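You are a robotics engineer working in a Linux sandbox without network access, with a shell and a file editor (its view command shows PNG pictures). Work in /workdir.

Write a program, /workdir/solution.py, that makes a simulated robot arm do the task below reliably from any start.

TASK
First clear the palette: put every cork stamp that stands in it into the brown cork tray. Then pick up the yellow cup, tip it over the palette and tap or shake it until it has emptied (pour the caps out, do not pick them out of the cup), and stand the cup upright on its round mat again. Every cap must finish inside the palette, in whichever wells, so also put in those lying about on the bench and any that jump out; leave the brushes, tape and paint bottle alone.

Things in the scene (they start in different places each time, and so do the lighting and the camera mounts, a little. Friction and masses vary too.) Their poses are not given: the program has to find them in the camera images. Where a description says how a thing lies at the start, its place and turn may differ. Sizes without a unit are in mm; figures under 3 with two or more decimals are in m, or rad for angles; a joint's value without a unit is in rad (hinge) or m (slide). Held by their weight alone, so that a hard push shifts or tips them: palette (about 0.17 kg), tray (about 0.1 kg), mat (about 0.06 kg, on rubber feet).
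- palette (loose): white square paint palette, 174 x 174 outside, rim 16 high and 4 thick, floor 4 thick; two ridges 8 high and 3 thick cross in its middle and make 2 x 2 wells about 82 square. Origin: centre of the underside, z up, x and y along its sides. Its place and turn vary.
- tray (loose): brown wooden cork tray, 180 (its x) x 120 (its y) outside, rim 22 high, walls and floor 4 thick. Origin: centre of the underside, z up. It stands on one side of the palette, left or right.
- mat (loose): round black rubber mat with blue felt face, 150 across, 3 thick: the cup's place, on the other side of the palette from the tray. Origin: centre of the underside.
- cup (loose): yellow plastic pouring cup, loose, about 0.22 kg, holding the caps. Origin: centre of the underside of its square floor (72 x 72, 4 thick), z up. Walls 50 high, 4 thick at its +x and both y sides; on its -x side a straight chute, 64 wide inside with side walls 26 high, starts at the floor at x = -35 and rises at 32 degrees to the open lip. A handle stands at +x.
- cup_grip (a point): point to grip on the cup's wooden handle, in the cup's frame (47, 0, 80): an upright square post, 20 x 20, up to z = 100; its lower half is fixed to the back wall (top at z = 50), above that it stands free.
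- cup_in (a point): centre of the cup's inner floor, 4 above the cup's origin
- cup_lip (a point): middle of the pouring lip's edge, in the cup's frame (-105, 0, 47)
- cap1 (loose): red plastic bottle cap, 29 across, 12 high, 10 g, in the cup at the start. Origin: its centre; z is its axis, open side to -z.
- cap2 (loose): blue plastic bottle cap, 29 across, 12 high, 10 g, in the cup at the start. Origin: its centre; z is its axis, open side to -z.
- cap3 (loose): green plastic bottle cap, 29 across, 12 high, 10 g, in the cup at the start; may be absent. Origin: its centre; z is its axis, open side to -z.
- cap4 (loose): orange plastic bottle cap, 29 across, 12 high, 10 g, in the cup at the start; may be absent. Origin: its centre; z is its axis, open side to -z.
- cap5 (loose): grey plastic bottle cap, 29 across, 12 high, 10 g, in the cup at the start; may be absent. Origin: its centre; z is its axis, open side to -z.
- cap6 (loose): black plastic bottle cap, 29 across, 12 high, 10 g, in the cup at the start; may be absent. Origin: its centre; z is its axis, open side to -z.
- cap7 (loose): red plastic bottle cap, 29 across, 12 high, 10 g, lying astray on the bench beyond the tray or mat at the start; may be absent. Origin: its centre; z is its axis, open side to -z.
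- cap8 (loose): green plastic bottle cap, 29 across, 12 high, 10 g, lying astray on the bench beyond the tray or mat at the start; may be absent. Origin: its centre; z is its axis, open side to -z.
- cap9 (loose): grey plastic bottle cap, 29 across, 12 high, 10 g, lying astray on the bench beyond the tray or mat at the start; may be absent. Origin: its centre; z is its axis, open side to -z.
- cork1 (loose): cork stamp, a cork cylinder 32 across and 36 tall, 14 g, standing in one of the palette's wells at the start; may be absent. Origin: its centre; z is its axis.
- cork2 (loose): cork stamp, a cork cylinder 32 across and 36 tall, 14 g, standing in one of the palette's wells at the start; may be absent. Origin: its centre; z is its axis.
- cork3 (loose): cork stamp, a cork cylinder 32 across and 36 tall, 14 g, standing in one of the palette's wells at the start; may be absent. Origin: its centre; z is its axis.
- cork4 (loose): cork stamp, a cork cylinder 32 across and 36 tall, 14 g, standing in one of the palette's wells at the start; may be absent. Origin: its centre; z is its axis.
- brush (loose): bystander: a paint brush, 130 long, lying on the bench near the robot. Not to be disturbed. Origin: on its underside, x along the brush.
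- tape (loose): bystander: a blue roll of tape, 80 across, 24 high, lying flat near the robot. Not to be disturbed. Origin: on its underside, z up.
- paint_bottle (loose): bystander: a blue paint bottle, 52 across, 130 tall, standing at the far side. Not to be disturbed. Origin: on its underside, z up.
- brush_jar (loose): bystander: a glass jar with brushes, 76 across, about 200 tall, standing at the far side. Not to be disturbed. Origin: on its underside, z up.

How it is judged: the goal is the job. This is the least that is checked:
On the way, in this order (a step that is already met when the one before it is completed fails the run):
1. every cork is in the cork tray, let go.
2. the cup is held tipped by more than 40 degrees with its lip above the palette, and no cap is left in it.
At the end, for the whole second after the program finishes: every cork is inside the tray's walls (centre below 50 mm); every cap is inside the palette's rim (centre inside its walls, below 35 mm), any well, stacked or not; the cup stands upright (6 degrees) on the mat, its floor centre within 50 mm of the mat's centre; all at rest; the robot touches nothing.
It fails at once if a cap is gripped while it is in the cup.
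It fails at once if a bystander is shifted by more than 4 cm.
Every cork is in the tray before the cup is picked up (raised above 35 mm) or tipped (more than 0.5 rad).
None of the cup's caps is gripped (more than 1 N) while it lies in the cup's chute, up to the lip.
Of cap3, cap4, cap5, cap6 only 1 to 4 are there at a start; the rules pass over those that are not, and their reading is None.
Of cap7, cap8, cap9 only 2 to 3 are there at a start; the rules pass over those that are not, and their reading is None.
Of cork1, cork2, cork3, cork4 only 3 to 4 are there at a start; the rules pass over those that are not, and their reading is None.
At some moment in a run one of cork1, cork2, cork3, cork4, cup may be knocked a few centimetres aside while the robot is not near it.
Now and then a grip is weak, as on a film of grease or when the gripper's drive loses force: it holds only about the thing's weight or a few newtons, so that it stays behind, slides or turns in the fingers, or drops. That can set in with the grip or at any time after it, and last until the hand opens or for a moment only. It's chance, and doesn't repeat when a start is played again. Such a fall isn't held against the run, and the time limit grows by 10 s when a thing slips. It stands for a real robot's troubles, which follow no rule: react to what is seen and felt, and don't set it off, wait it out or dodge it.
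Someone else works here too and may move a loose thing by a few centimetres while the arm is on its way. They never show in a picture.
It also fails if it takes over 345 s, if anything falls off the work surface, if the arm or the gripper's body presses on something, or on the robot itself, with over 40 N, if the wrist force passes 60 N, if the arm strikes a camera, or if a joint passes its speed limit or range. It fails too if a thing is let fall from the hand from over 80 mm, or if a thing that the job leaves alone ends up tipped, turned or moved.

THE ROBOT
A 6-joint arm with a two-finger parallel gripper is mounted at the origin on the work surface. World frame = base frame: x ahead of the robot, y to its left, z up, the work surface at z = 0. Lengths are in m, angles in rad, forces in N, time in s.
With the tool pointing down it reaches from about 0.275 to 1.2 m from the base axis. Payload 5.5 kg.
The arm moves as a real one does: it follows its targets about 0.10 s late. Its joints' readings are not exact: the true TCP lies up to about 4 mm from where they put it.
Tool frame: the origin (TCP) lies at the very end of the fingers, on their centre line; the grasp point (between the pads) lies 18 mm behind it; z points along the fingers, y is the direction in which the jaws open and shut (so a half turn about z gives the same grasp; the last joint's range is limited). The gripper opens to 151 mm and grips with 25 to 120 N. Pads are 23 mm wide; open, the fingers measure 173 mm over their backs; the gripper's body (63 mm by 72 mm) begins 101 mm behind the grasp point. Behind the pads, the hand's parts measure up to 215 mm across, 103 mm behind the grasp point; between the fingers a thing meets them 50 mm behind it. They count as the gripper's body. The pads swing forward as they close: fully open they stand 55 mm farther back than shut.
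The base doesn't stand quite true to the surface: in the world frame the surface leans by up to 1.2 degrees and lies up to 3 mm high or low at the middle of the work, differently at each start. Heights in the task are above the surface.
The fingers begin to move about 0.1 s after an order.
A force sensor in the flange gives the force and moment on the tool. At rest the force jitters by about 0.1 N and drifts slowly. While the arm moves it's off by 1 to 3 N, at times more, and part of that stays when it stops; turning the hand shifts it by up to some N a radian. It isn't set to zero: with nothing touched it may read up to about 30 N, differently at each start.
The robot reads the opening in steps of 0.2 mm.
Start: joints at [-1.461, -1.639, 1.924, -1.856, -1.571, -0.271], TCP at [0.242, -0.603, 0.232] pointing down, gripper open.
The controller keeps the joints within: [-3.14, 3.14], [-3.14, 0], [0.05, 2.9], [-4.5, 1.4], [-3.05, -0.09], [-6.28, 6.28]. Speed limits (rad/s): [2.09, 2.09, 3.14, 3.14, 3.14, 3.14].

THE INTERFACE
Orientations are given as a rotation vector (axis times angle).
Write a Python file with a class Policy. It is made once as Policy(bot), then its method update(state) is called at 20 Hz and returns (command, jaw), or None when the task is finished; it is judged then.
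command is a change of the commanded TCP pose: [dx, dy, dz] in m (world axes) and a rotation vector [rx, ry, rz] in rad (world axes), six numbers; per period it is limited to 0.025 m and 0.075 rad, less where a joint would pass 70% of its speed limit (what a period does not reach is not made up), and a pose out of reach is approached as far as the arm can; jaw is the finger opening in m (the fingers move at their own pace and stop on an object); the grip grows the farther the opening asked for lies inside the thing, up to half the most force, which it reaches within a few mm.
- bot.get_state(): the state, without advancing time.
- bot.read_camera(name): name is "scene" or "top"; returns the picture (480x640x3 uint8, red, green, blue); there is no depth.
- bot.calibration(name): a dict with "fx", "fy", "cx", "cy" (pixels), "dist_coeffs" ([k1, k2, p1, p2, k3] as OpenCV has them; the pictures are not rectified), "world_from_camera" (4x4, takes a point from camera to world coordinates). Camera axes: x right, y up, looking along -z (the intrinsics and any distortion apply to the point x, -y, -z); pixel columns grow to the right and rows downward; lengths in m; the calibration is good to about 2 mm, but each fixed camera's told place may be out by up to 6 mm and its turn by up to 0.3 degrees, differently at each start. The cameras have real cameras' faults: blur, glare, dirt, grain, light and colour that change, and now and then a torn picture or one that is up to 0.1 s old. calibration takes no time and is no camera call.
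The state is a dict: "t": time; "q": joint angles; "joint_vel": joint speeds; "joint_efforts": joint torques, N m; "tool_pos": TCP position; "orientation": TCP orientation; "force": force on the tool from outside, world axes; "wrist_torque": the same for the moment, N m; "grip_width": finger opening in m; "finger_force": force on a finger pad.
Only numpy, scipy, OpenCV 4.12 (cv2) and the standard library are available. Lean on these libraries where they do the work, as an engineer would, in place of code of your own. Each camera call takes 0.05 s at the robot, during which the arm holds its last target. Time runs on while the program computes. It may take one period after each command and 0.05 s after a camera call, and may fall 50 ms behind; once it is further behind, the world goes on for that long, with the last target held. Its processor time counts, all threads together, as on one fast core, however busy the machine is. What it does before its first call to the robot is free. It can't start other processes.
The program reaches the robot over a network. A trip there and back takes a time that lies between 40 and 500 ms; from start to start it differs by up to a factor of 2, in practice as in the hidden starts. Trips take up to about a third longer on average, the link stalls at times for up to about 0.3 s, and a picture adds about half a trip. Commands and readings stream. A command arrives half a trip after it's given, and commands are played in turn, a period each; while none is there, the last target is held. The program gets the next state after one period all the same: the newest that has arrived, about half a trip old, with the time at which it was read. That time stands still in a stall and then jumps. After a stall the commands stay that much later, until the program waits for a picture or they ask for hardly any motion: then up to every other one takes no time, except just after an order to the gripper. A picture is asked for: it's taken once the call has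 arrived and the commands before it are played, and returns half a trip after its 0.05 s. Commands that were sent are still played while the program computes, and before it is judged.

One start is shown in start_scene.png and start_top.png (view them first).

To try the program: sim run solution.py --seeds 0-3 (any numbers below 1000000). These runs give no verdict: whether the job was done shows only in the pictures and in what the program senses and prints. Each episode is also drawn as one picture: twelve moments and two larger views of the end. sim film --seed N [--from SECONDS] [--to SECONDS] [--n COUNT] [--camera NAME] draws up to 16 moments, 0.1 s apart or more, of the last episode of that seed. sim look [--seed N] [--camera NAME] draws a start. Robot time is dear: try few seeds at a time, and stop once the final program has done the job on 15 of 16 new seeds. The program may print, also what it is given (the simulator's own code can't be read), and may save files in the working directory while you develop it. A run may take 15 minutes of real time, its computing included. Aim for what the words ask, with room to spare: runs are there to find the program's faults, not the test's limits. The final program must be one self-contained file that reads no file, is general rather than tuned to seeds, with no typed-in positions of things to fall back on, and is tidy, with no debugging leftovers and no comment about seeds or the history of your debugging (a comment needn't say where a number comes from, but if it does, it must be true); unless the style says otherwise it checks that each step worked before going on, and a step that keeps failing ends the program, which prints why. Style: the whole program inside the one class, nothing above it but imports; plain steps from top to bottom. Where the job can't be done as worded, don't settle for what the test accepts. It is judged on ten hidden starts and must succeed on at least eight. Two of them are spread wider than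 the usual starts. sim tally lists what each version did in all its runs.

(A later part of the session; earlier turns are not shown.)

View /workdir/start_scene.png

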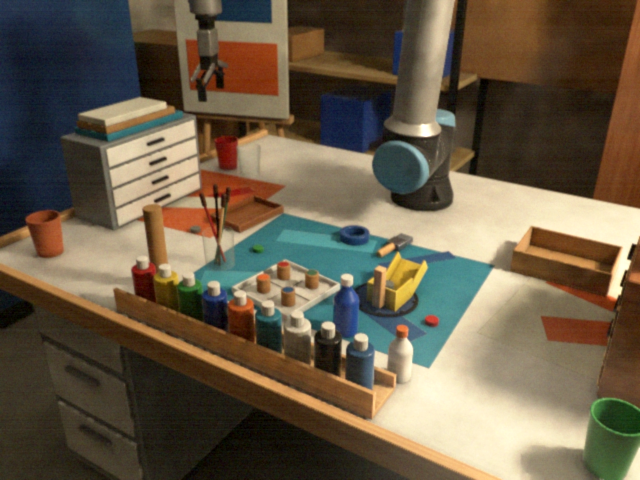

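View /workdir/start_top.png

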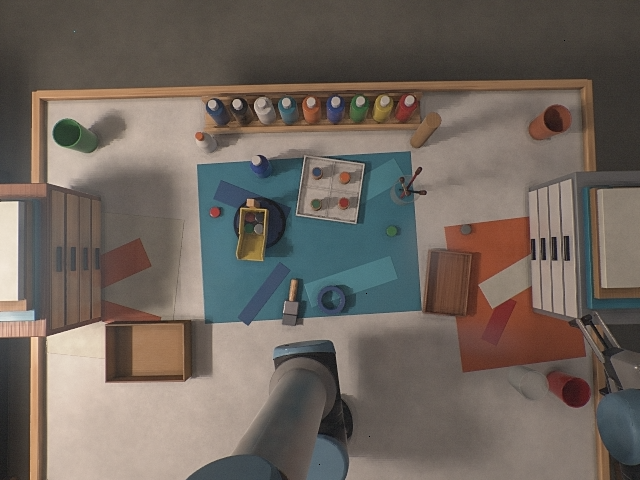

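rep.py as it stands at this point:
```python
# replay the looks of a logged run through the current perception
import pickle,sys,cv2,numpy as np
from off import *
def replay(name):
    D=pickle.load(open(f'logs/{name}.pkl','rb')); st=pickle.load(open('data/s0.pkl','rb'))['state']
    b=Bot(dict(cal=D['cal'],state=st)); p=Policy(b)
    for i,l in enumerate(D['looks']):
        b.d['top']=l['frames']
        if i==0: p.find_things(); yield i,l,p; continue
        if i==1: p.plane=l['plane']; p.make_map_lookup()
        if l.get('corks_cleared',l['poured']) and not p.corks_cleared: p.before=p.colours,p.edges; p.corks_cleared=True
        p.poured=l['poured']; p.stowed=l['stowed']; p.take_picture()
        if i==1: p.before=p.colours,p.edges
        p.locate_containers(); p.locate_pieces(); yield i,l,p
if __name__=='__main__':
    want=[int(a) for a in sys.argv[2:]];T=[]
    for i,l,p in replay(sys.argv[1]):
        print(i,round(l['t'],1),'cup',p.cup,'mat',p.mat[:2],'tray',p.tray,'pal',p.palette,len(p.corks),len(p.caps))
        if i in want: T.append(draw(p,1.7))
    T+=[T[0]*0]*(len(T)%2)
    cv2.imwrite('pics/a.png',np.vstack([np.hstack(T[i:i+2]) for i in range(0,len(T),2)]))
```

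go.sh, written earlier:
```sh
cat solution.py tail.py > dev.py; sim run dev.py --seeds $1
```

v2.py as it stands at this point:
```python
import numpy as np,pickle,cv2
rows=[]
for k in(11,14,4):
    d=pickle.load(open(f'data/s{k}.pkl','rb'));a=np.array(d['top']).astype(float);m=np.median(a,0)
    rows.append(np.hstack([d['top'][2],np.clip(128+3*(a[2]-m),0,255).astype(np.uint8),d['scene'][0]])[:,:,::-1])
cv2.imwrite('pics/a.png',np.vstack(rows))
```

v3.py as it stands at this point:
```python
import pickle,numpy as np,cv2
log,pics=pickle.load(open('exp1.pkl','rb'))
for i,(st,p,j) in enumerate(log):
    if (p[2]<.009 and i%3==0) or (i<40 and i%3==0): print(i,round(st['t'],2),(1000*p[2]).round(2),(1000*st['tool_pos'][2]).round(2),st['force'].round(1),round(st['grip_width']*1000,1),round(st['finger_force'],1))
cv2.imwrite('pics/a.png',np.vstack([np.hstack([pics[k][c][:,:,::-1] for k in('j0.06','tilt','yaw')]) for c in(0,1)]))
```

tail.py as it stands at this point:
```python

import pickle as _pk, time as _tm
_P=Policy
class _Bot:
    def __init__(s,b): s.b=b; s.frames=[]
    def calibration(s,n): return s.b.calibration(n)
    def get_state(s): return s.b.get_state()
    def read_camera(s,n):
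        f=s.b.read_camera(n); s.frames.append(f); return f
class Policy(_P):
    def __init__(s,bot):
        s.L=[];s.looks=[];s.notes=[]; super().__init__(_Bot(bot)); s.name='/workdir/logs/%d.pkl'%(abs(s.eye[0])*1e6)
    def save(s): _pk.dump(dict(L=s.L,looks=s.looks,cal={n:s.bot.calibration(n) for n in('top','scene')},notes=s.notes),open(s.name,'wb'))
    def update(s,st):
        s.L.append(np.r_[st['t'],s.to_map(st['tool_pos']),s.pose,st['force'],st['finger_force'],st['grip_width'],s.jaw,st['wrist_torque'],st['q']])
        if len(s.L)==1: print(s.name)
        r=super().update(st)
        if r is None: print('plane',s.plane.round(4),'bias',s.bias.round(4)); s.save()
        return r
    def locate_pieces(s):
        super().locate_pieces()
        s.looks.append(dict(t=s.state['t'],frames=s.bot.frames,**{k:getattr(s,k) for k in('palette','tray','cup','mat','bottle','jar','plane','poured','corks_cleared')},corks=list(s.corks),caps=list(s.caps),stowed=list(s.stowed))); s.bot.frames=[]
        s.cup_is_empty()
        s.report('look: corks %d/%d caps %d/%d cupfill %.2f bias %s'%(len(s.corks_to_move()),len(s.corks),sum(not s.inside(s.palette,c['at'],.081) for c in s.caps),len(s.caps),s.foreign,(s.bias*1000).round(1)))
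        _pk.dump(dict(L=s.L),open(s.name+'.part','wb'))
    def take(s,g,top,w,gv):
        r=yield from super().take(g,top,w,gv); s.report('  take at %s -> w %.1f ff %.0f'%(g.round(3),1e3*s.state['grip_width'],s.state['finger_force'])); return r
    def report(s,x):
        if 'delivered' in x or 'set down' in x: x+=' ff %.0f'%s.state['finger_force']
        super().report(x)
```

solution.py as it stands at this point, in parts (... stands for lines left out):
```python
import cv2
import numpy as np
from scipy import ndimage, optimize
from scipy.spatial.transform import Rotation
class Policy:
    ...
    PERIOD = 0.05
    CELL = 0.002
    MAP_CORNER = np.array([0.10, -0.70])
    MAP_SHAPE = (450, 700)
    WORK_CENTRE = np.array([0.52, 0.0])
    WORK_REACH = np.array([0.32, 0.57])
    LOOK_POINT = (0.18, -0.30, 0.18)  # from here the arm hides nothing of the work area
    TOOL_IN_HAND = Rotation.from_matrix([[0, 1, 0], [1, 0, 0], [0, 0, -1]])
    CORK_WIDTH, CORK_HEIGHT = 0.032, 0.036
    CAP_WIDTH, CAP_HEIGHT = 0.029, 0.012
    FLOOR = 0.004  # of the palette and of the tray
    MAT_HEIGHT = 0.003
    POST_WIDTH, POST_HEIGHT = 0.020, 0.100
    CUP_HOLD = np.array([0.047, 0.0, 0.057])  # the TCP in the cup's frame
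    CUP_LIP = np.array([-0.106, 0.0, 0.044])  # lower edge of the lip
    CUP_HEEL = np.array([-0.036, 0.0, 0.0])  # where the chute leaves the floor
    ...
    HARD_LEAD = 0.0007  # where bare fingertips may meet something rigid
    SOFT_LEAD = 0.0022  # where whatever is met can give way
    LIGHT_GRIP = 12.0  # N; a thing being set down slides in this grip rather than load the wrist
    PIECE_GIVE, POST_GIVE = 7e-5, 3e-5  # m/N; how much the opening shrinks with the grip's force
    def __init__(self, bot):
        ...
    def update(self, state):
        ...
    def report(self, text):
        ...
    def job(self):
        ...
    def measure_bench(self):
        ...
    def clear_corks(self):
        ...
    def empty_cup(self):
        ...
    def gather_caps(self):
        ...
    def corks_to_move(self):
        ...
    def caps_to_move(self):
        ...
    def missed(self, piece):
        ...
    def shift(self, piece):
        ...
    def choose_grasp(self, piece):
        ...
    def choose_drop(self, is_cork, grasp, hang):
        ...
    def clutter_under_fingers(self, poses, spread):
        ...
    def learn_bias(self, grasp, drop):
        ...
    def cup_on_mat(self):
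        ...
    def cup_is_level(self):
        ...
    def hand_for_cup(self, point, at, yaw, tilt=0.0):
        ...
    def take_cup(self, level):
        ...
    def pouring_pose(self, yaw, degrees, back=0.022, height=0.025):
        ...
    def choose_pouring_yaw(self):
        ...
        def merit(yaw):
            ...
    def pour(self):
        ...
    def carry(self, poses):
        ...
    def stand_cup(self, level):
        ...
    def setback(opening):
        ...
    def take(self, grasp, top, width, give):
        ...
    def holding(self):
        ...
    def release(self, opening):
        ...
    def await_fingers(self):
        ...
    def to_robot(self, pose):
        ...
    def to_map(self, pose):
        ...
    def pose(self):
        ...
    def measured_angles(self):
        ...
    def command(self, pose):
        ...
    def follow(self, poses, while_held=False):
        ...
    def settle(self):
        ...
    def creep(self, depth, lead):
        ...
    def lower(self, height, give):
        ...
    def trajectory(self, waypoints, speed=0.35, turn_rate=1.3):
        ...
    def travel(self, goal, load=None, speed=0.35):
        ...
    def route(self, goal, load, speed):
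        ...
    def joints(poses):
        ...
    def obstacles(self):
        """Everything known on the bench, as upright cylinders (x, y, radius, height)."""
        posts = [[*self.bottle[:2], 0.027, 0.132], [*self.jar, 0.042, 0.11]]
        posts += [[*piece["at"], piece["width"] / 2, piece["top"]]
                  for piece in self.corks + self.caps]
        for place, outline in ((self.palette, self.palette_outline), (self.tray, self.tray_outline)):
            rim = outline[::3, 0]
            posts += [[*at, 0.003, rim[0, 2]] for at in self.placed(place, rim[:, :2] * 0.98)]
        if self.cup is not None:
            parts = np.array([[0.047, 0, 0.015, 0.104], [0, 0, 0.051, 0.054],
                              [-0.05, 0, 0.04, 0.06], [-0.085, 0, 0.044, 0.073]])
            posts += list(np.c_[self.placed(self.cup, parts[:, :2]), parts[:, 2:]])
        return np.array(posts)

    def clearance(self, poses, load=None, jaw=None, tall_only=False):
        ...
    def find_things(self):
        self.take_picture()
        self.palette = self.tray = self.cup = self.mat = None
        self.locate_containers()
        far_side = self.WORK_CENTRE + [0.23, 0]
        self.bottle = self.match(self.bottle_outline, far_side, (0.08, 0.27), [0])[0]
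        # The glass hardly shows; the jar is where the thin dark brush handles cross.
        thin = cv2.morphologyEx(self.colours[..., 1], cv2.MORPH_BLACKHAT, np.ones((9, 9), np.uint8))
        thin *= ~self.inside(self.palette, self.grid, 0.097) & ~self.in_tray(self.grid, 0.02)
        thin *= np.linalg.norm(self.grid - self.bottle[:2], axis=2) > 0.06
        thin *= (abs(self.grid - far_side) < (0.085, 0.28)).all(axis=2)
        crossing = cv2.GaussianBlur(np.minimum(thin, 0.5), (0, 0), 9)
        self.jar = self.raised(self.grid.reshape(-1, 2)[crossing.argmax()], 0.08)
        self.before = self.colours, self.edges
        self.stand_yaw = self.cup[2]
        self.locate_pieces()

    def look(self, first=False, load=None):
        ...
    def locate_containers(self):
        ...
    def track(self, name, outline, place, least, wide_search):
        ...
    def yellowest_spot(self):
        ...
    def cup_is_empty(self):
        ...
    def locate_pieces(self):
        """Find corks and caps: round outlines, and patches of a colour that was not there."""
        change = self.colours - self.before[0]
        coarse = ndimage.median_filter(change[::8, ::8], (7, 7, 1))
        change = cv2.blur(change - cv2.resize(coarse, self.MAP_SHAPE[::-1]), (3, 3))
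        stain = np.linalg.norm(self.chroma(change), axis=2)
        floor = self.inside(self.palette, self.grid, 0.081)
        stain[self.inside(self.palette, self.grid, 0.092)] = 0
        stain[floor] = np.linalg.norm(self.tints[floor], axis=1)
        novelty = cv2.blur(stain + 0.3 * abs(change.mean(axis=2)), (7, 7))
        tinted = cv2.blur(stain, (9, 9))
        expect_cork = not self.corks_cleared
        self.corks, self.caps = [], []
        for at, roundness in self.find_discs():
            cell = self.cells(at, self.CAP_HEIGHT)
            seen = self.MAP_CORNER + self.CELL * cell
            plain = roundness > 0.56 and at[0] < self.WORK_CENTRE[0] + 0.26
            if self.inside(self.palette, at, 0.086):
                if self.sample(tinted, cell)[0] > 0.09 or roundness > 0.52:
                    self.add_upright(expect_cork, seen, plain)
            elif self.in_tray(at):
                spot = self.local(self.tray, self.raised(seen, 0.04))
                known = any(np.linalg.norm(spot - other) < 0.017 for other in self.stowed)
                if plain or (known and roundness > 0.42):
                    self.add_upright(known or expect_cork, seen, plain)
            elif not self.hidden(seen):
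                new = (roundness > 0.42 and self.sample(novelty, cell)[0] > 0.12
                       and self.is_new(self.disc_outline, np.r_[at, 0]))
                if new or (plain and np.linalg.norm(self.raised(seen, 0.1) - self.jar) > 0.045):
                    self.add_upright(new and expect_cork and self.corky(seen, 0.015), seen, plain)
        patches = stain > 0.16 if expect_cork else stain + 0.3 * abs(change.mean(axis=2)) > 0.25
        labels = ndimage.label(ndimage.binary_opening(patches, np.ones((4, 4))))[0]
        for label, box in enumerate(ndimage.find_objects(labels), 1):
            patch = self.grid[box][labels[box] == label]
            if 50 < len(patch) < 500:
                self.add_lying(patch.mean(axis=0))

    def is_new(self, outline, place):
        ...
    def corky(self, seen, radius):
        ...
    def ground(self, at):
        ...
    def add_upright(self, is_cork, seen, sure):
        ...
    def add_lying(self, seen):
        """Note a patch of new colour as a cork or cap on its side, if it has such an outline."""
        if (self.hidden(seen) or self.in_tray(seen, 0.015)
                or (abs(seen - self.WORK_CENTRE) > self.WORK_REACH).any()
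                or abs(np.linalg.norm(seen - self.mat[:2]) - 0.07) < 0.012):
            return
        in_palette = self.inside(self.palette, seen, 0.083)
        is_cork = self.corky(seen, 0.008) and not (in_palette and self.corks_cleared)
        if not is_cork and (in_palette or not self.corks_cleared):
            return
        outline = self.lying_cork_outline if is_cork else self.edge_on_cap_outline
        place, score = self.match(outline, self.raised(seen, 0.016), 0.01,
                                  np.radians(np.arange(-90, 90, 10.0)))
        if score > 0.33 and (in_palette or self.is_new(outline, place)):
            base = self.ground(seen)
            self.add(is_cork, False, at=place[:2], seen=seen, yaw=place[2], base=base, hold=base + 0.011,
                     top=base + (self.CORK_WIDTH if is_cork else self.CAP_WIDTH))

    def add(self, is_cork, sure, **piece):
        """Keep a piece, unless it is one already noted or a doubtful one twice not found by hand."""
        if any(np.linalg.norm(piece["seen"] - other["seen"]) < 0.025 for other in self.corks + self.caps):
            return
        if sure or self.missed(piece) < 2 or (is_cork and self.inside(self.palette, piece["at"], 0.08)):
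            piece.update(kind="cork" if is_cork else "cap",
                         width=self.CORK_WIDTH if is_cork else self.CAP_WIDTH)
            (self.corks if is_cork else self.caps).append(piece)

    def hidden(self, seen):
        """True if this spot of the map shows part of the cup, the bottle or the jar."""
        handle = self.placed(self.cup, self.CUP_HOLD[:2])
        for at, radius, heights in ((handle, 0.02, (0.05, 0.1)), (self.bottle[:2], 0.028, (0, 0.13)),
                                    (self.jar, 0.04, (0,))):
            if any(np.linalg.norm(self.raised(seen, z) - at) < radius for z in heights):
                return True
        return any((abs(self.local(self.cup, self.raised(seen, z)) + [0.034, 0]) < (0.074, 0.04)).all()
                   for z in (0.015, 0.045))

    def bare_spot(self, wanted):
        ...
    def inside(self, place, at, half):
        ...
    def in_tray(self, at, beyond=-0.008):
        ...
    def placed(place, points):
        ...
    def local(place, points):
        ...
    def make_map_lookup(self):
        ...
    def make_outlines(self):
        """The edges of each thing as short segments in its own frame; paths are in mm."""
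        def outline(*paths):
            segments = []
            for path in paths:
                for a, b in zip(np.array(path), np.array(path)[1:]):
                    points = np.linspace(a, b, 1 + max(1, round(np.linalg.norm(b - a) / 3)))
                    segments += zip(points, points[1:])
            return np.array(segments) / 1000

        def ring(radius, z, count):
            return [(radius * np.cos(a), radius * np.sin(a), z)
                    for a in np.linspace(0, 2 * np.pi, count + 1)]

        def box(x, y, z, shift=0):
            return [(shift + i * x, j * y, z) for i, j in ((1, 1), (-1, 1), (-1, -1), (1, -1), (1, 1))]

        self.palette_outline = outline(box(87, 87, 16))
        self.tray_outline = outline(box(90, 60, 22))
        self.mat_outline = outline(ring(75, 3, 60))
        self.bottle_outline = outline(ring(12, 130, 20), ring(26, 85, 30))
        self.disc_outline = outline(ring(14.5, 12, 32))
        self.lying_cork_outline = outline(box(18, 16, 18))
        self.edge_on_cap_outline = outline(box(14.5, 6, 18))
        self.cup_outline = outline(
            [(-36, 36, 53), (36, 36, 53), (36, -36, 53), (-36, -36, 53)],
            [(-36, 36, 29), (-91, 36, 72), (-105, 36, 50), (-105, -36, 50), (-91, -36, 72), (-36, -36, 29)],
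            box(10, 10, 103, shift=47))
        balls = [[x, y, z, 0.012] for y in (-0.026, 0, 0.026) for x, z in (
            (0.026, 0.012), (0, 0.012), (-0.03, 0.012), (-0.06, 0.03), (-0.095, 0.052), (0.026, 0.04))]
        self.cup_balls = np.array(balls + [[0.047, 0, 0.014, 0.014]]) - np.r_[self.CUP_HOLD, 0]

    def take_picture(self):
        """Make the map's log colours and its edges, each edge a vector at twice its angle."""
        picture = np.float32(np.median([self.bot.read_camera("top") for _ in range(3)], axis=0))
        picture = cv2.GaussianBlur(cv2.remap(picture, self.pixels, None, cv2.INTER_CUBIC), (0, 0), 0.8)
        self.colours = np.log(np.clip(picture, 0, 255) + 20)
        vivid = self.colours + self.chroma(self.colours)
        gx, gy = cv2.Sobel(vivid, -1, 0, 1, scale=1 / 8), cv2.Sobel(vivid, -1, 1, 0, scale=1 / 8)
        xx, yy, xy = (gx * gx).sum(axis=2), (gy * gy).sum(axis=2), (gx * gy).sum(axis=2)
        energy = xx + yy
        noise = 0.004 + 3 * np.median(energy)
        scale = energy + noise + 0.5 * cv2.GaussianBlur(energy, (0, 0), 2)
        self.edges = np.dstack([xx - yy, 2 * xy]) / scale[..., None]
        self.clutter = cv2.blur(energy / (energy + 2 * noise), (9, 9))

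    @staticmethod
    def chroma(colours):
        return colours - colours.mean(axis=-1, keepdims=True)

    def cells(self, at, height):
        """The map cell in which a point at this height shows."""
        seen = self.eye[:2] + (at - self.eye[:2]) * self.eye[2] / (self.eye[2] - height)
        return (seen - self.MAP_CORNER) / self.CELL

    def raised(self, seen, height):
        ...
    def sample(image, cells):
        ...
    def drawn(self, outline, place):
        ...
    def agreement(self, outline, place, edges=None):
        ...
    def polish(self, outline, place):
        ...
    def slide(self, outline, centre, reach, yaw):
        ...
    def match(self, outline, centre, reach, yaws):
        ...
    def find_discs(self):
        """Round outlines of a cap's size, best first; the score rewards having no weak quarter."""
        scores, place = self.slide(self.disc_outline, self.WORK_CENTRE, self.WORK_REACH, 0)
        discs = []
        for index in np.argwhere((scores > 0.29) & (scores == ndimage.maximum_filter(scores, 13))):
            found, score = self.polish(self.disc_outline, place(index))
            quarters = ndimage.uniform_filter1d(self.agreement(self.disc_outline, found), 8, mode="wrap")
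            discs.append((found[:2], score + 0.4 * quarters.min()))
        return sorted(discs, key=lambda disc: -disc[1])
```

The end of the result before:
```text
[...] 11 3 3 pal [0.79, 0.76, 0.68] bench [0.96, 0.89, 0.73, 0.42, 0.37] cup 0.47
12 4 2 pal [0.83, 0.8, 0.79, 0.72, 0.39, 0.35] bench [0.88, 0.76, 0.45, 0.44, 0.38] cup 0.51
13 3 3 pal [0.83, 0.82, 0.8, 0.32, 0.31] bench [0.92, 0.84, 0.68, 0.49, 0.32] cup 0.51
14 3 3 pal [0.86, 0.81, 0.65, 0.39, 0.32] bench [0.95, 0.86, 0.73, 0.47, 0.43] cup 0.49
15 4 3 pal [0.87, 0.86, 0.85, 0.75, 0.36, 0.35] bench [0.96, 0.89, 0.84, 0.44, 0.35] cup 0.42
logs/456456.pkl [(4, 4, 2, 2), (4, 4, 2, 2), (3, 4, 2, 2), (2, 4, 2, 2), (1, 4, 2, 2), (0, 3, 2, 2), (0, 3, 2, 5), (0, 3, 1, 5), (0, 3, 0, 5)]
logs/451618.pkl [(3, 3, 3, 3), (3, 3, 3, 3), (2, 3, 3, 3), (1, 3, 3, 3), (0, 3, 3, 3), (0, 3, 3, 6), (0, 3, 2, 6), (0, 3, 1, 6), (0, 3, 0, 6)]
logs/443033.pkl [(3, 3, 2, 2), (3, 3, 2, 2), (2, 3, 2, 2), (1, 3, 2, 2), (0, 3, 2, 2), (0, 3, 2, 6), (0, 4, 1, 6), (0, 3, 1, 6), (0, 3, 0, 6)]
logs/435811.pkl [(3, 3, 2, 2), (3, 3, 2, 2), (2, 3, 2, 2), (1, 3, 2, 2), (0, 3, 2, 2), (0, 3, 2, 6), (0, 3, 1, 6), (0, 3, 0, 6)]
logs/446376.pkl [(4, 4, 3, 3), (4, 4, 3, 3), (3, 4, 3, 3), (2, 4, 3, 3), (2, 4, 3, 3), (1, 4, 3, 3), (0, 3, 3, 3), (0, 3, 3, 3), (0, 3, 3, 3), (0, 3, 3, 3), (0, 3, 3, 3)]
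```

```bash
cd /workdir; cat > t3.py <<'E'
from rep import *
import solution,itertools
src=open('solution.py').read()
truth={}
for floor,viv,loc in [(0.004,1,.5),(0.0015,1,.5),(0.0005,1,.5),(0.0015,2,.5),(0.0005,2,.5),(0.0015,3,.5),(0.0015,2,.2),(0.0005,2,1)]:
    ns={};exec(src.replace('0.004 + 3 *',f'{floor} + 3 *').replace('self.colours + self.chroma',f'self.colours + {viv}*self.chroma').replace('+ 0.5 * cv2.G',f'+ {loc} * cv2.G'),ns)
    pt,pf,bt,bf=[],[],[],[]
    for k,(nc,ns_) in enumerate(zip([4,4,3,3,3,4,3,3,3,4,4,3,4,3,3,4],[2,2,2,2,3,3,3,2,3,3,2,3,2,3,3,3])):
        p=ns['Policy'].__new__(ns['Policy'])
        if k not in truth: truth[k]=Policy(Bot(pickle.load(open(f'data/s{k}.pkl','rb'))));truth[k].find_things()
        p.__dict__=dict(truth[k].__dict__); p.take_picture()
        d=[(a,r) for a,r in p.find_discs() if not p.hidden(p.MAP_CORNER+p.CELL*p.cells(a,.012)) and a[0]<.78]
        P=[r for a,r in d if p.inside(p.palette,a,.086)]+[0,0];Bn=[r for a,r in d if not p.inside(p.palette,a,.086)]
        pt+=P[:nc];pf+=P[nc:];bt+=Bn[:ns_];bf+=Bn[ns_:]
    print(floor,viv,loc,'pal',np.sort(pt)[:4],np.sort(pf)[-3:],'bench',np.sort(bt)[:4],np.sort(bf)[-3:])
T=[]
for k,p in truth.items():
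  if k in(0,1,10,7):
    i,j=p.cells(p.palette[:2],.01).astype(int)
    T.append(np.vstack([cv2.resize(x[i-55:i+55,j-55:j+55][::-1,::-1],None,fx=4,fy=4,interpolation=cv2.INTER_CUBIC) for x in((np.exp(p.colours)-20)[:,:,::-1],128+500*p.tints[:,:,::-1])]))
cv2.imwrite('pics/a.png',np.hstack(T).clip(0,255).astype(np.uint8))
E
python3 t3.py
```

View /workdir/pics/a.png

```text
0.004 1 0.5 pal [0.405 0.552 0.553 0.598] [0.416 0.438 0.49 ] bench [0.638 0.639 0.687 0.72 ] [0.482 0.492 0.507]
0.0015 1 0.5 pal [0.497 0.578 0.597 0.646] [0.422 0.464 0.51 ] bench [0.671 0.694 0.708 0.738] [0.535 0.548 0.57 ]
0.0005 1 0.5 pal [0.546 0.586 0.652 0.663] [0.44  0.484 0.513] bench [0.687 0.735 0.753 0.763] [0.568 0.587 0.596]
0.0015 2 0.5 pal [0.489 0.628 0.641 0.68 ] [0.445 0.457 0.502] bench [0.666 0.7   0.748 0.75 ] [0.524 0.56  0.566]
0.0005 2 0.5 pal [0.539 0.613 0.671 0.69 ] [0.443 0.479 0.504] bench [0.688 0.716 0.741 0.765] [0.568 0.576 0.587]
0.0015 3 0.5 pal [0.491 0.638 0.667 0.68 ] [0.424 0.46  0.491] bench [0.662 0.704 0.732 0.752] [0.549 0.58  0.583]
0.0015 2 0.2 pal [0.573 0.767 0.769 0.865] [0.519 0.545 0.598] bench [0.789 0.808 0.852 0.876] [0.641 0.671 0.703]
0.0005 2 1 pal [0.436 0.485 0.506 0.514] [0.339 0.348 0.357] bench [0.553 0.594 0.615 0.631] [0.429 0.44  0.464]
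```

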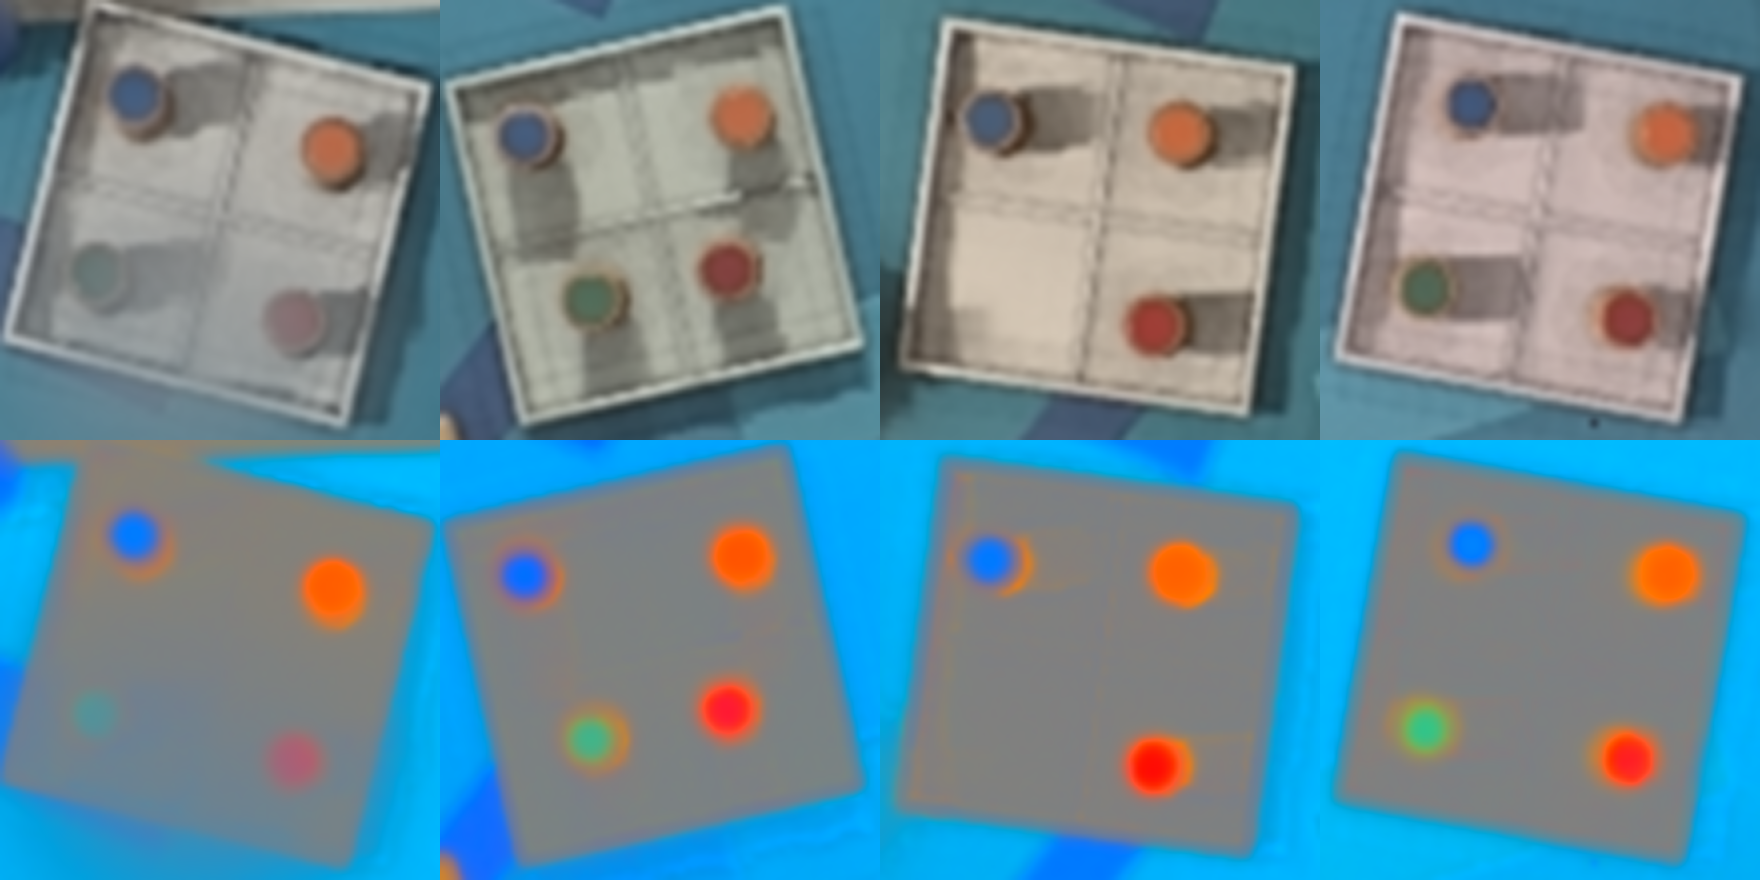

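```bash
cd /workdir; python3 - <<'E'
s=open('solution.py').read()
def R(a,b):
    global s
    assert s.count(a)==1,a
    s=s.replace(a,b)
R("0.004 + 3 *","0.002 + 3 *");R("self.colours + self.chroma","self.colours + 2 * self.chroma")
R("""        change = self.colours - self.before[0]
        coarse = ndimage.median_filter(change[::8, ::8], (7, 7, 1))
        change = cv2.blur(change - cv2.resize(coarse, self.MAP_SHAPE[::-1]), (3, 3))
""","""        change = self.details(self.colours - self.before[0])
""")
R("np.linalg.norm(self.tints[floor], axis=1)","np.linalg.norm(self.details(self.tints * floor[..., None])[floor], axis=1)")
R("""                if self.sample(tinted, cell)[0] > 0.09 or roundness > 0.52:""","""                if self.sample(tinted, cell)[0] > 0.045 or roundness > 0.58:""")
R('''    def cells(self''','''    def details(self, image):
        """An image less its local median, which takes out glare and changes of lighting."""
        coarse = ndimage.median_filter(image[4::8, 4::8], (7, 7, 1))
        return cv2.blur(image - cv2.resize(coarse, self.MAP_SHAPE[::-1]), (3, 3))

    def cells(self''')
R("scores > 0.29","scores > 0.27")
open('solution.py','w').write(s)
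E
cat > t4.py <<'E'
from rep import *
import glob
C=[];PT=[]
def go(k,p):
    fl=p.inside(p.palette,p.grid,.081); t=cv2.blur(np.linalg.norm(p.details(p.tints*fl[...,None]),axis=2)*fl,(9,9))
    white=np.percentile(p.colours[fl].mean(1),70)
    for a,r in p.find_discs():
        c=p.cells(a,.012)
        if p.inside(p.palette,a,.086): PT.append(p.sample(t,c)[0]);continue
        if p.hidden(p.MAP_CORNER+p.CELL*c) or a[0]>.78 or p.in_tray(a): continue
        if .46<r<.8:
            i,j=c.astype(int); v=cv2.resize((np.exp(p.colours)-20)[i-20:i+20,j-20:j+20][::-1,::-1,::-1].clip(0,255).astype(np.uint8),(160,160),interpolation=cv2.INTER_CUBIC)
            tt=p.tints[i-3:i+4,j-3:j+4].mean((0,1))
            cv2.putText(v,'%s %.2f'%(k,r),(2,14),0,.5,(0,0,255),1);cv2.putText(v,'%.2f %.2f %.2f'%(tt[0]-tt[1],tt[1]-tt[2],p.colours[i,j].mean()-white),(2,154),0,.5,(0,0,255),1);C.append((r,v))
for k in range(16):
    p=Policy(Bot(pickle.load(open(f'data/s{k}.pkl','rb'))));p.find_things();go(k,p);print(k,len(p.corks),len(p.caps),end='; ')
print(np.sort(PT)[-66:-48])
C=[v for r,v in sorted(C,key=lambda x:-x[0])][:40];C+=[C[0]*0]*(-len(C)%10)
cv2.imwrite('pics/a.png',np.vstack([np.hstack(C[i:i+10]) for i in range(0,len(C),10)]))
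E
python3 t4.py
```

View /workdir/pics/a.png

```text
0 4 2; 1 4 2; 2 3 2; 3 3 2; 4 3 3; 5 4 3; 6 3 3; 7 3 2; 8 3 3; 9 4 3; 10 4 2; 11 3 3; 12 4 2; 13 3 3; 14 3 3; 15 4 3; [0.021 0.023 0.025 0.025 0.027 0.031 0.033 0.034 0.039 0.04  0.051 0.069
 0.097 0.105 0.107 0.112 0.115 0.118]
```

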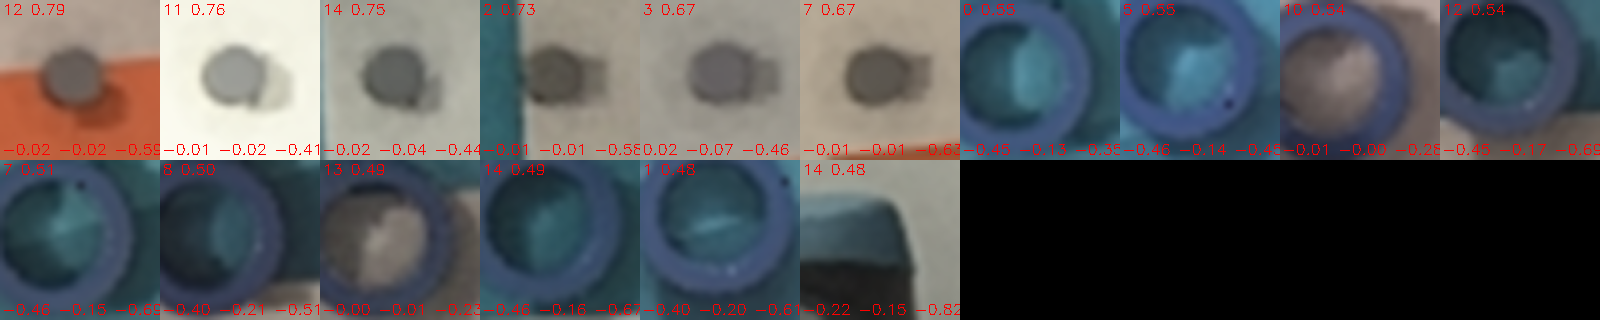

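```bash
cd /workdir; python3 - <<'E'
s=open('solution.py').read()
def R(a,b):
    global s
    assert s.count(a)==1,a
    s=s.replace(a,b)
R("""        # The glass hardly""","""        near_side = self.WORK_CENTRE - [0.17, 0]
        self.tape = self.match(self.tape_outline, near_side, (0.14, 0.32), [0])[0]
        # The glass hardly""")
R("""        self.disc_outline =""","""        self.tape_outline = outline(ring(40, 24, 48), ring(26, 24, 32))
        self.disc_outline =""")
R("[*self.jar, 0.042, 0.11]]","[*self.jar, 0.042, 0.11],\n                 [*self.tape[:2], 0.041, 0.025]]")
R("(self.jar, 0.04, (0,)))","(self.jar, 0.04, (0,)), (self.tape[:2], 0.04, (0.012,)))")
R("the cup, the bottle or the jar","the cup, the bottle, the jar or the tape")
R("roundness > 0.56","roundness > 0.55")
R("""                if self.sample(tinted, cell)[0] > 0.045 or roundness > 0.58:
                    self.add_upright(expect_cork, seen, plain)""","""                tint = self.sample(tinted, cell)[0]
                if tint > 0.05 or roundness > 0.58:
                    self.add_upright(expect_cork, seen, tint > 0.09 or roundness > 0.62)""")
R("""self.add(is_cork, False, at=place[:2], seen=seen, yaw=place[2], base=base, hold=base + 0.011,
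                     top=""","""self.add(is_cork, in_palette, at=place[:2], seen=seen, yaw=place[2], base=base,
                     hold=base + 0.011, top=""")
R("""if sure or self.missed(piece) < 2 or (is_cork and self.inside(self.palette, piece["at"], 0.08)):""","if sure or self.missed(piece) < 2:")
open('solution.py','w').write(s)
E
sed -i "s/'bottle','jar'/'bottle','tape','jar'/" tail.py
python3 - <<'E'
from rep import *
for k in range(16):
    p=Policy(Bot(pickle.load(open(f'data/s{k}.pkl','rb'))));p.find_things();print(k,len(p.corks),len(p.caps),p.tape[:2],p.agreement(p.tape_outline,p.tape).mean().round(2),end='; ')
E
rm logs/*.part; time sh go.sh 6-9 | grep -v "take at\|delivered"
```

```text
0 4 2 [ 0.394 -0.058] 0.6; 1 4 2 [ 0.375 -0.1  ] 0.64; 2 3 2 [ 0.337 -0.105] 0.59; 3 3 2 [ 0.379 -0.12 ] 0.62; 4 3 3 [ 0.339 -0.078] 0.62; 5 4 3 [ 0.405 -0.123] 0.61; 6 3 3 [ 0.389 -0.056] 0.53; 7 3 2 [ 0.37  -0.117] 0.63; 8 3 3 [ 0.33  -0.037] 0.65; 9 4 3 [ 0.357 -0.073] 0.56; 10 4 2 [ 0.259 -0.195] 0.7; 11 3 3 [ 0.357 -0.106] 0.6; 12 4 2 [ 0.338 -0.071] 0.63; 13 3 3 [ 0.291 -0.085] 0.58; 14 3 3 [ 0.359 -0.216] 0.6; 15 4 3 [ 0.364 -0.07 ] 0.64; seed 6: ran (157.87 s, 4.82 s of it while the program computed)
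  peaks (forces smoothed over 0.04 s; joint_speed as a share of its limit): {'wrist_N': 26.7, 'joint_speed': 0.58}; upsets: ['cork1 knocked at 17.1 s']
  printed:
    /workdir/logs/490637.pkl
      0.1 s  look: corks 3/3 caps 3/3 cupfill 1.00 bias [0. 0.]
     19.9 s  look: corks 3/3 caps 3/3 cupfill 1.00 bias [0. 0.]
     37.9 s  look: corks 2/3 caps 3/3 cupfill 1.00 bias [0. 0.]
     55.4 s  look: corks 1/3 caps 3/3 cupfill 1.00 bias [ 0.  -5.2]
     73.0 s  look: corks 0/3 caps 3/3 cupfill 1.00 bias [ 1.6 -6.4]
     75.0 s  look: corks 0/3 caps 3/3 cupfill 1.00 bias [-0.1 -6.6]
     98.0 s  cup tipped and shaken
    106.4 s  cup set down ff 16
    109.7 s  look: corks 0/3 caps 3/7 cupfill 0.00 bias [-0.1 -6.6]
    124.0 s  look: corks 0/3 caps 2/7 cupfill 0.00 bias [-0.1 -6.6]
    138.8 s  look: corks 0/3 caps 1/7 cupfill 0.00 bias [-0.1 -6.6]
    153.2 s  look: corks 0/3 caps 0/7 cupfill 0.00 bias [-0.1 -6.6]
    155.2 s  look: corks 0/3 caps 0/7 cupfill 0.00 bias [-0.1 -6.6]
    155.2 s  done: 3 corks seen in the tray, 7 caps seen in the palette, cup on its mat
    plane [ 0.0107 -0.011   0.0035] bias [-0.0001 -0.0066]
seed 7: ran (181.89 s, 4.98 s of it while the program computed)
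  peaks (forces smoothed over 0.04 s; joint_speed as a share of its limit): {'wrist_N': 25.46, 'joint_speed': 0.57}; upsets: ['cork2 knocked at 26.1 s']
  printed:
    /workdir/logs/421334.pkl
      0.0 s  look: corks 3/3 caps 2/2 cupfill 1.00 bias [0. 0.]
     24.0 s  look: corks 3/3 caps 2/2 cupfill 1.00 bias [0. 0.]
     30.4 s  no hold on the cork, looking again
     32.7 s  look: corks 3/3 caps 2/2 cupfill 1.00 bias [0. 0.]
     52.6 s  look: corks 2/3 caps 2/2 cupfill 1.00 bias [0. 0.]
     72.9 s  look: corks 1/3 caps 2/2 cupfill 1.00 bias [-0.3 -3.2]
     93.6 s  look: corks 0/3 caps 2/2 cupfill 1.00 bias [-1.6 -4.4]
     95.9 s  look: corks 0/3 caps 2/2 cupfill 1.00 bias [-0.7 -4.6]
    122.0 s  cup tipped and shaken
    129.9 s  cup set down ff 18
    134.3 s  look: corks 0/3 caps 2/5 cupfill 0.00 bias [-0.7 -4.6]
    151.1 s  look: corks 0/3 caps 1/5 cupfill 0.00 bias [-0.7 -4.6]
    164.5 s  something is in the way, looking again
    166.6 s  look: corks 0/3 caps 0/4 cupfill 0.00 bias [-0.7 -4.6]
    176.2 s  look: corks 0/3 caps 0/4 cupfill 0.00 bias [-0.7 -4.6]
    178.7 s  look: corks 0/3 caps 0/4 cupfill 0.00 bias [-0.7 -4.6]
    178.7 s  done: 3 corks seen in the tray, 4 caps seen in the palette, cup on its mat
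    plane [-0.003   0.0137  0.0164] bias [-0.0007 -0.0046]
seed 8: ran (165.71 s, 4.97 s of it while the program computed)
  peaks (forces smoothed over 0.04 s; joint_speed as a share of its limit): {'wrist_N': 25.21, 'joint_speed': 0.58}; upsets: ['tray was moved 16 mm at 12.2 s', 'cup knocked at 13.5 s']
  printed:
    /workdir/logs/476496.pkl
      0.1 s  look: corks 3/3 caps 3/3 cupfill 1.00 bias [0. 0.]
     22.0 s  look: corks 3/3 caps 3/3 cupfill 1.00 bias [0. 0.]
     39.4 s  look: corks 2/3 caps 3/3 cupfill 1.00 bias [0. 0.]
     56.8 s  look: corks 1/3 caps 3/3 cupfill 1.00 bias [ 1.6 -4.1]
     74.3 s  look: corks 0/3 caps 3/3 cupfill 1.00 bias [ 1.4 -3.8]
     76.2 s  look: corks 0/3 caps 3/3 cupfill 1.00 bias [ 0.3 -4.3]
     98.1 s  cup tipped and shaken
    105.2 s  cup set down ff 17
    108.2 s  look: corks 0/3 caps 3/6 cupfill 0.00 bias [ 0.3 -4.3]
    116.7 s  cap slipped out
    119.6 s  look: corks 0/3 caps 3/5 cupfill 0.00 bias [ 0.3 -4.3]
    132.9 s  look: corks 0/3 caps 2/5 cupfill 0.00 bias [ 0.3 -4.3]
    147.5 s  look: corks 0/3 caps 1/6 cupfill 0.00 bias [ 0.3 -4.3]
    161.0 s  look: corks 0/3 caps 0/6 cupfill 0.00 bias [ 0.3 -4.3]
    163.1 s  look: corks 0/3 caps 0/6 cupfill 0.00 bias [ 0.3 -4.3]
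    163.1 s  done: 3 corks seen in the tray, 6 caps seen in the palette, cup on its mat
    plane [ 0.0031 -0.0023 -0.002 ] bias [ 0.0003 -0.0043]
seed 9: ran (224.36 s, 6.04 s of it while the program computed)
  peaks (forces smoothed over 0.04 s; joint_speed as a share of its limit): {'wrist_N': 20.3, 'joint_speed': 0.59}; upsets: ['tray was moved 22 mm at 13.6 s', 'cup knocked at 33.9 s']
  printed:
    /workdir/logs/463020.pkl
      0.0 s  look: corks 4/4 caps 3/3 cupfill 1.00 bias [0. 0.]
     28.9 s  look: corks 4/4 caps 3/3 cupfill 1.00 bias [0. 0.]
     48.8 s  look: corks 4/5 caps 3/3 cupfill 1.00 bias [0. 0.]
     68.6 s  look: corks 2/4 caps 3/3 cupfill 1.00 bias [4.8 1.7]
     88.2 s  look: corks 1/4 caps 3/3 cupfill 1.00 bias [10.5  1.4]
    107.6 s  look: corks 0/4 caps 3/3 cupfill 1.00 bias [9.8 1. ]
    110.0 s  look: corks 0/4 caps 3/3 cupfill 1.00 bias [8.  0.6]
    124.8 s  the cup is slipping or caught
    127.3 s  cup set down ff 27
    130.4 s  look: corks 0/4 caps 3/3 cupfill 1.00 bias [8.  0.6]
    156.6 s  cup tipped and shaken
    165.7 s  cup set down ff 17
    168.6 s  look: corks 0/4 caps 3/8 cupfill 0.00 bias [8.  0.6]
    185.1 s  look: corks 0/4 caps 2/7 cupfill 0.00 bias [8.  0.6]
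    200.9 s  look: corks 0/4 caps 1/7 cupfill 0.00 bias [8.  0.6]
    218.6 s  look: corks 0/4 caps 0/7 cupfill 0.00 bias [8.  0.6]
    221.1 s  look: corks 0/4 caps 0/7 cupfill 0.00 bias [8.  0.6]
    221.1 s  done: 4 corks seen in the tray, 7 caps seen in the palette, cup on its mat
    plane [ 0.0053 -0.0077 -0.0072] bias [0.008  0.0006]
seed 6 drawn, picture: /workdir/pics/film_29_6.png
seed 7 drawn, picture: /workdir/pics/film_29_7.png
seed 8 drawn, picture: /workdir/pics/film_29_8.png
seed 9 drawn, picture: /workdir/pics/film_29_9.png
4 run

real	5m16.904s
user	0m0.037s
sys	0m0.012s
```

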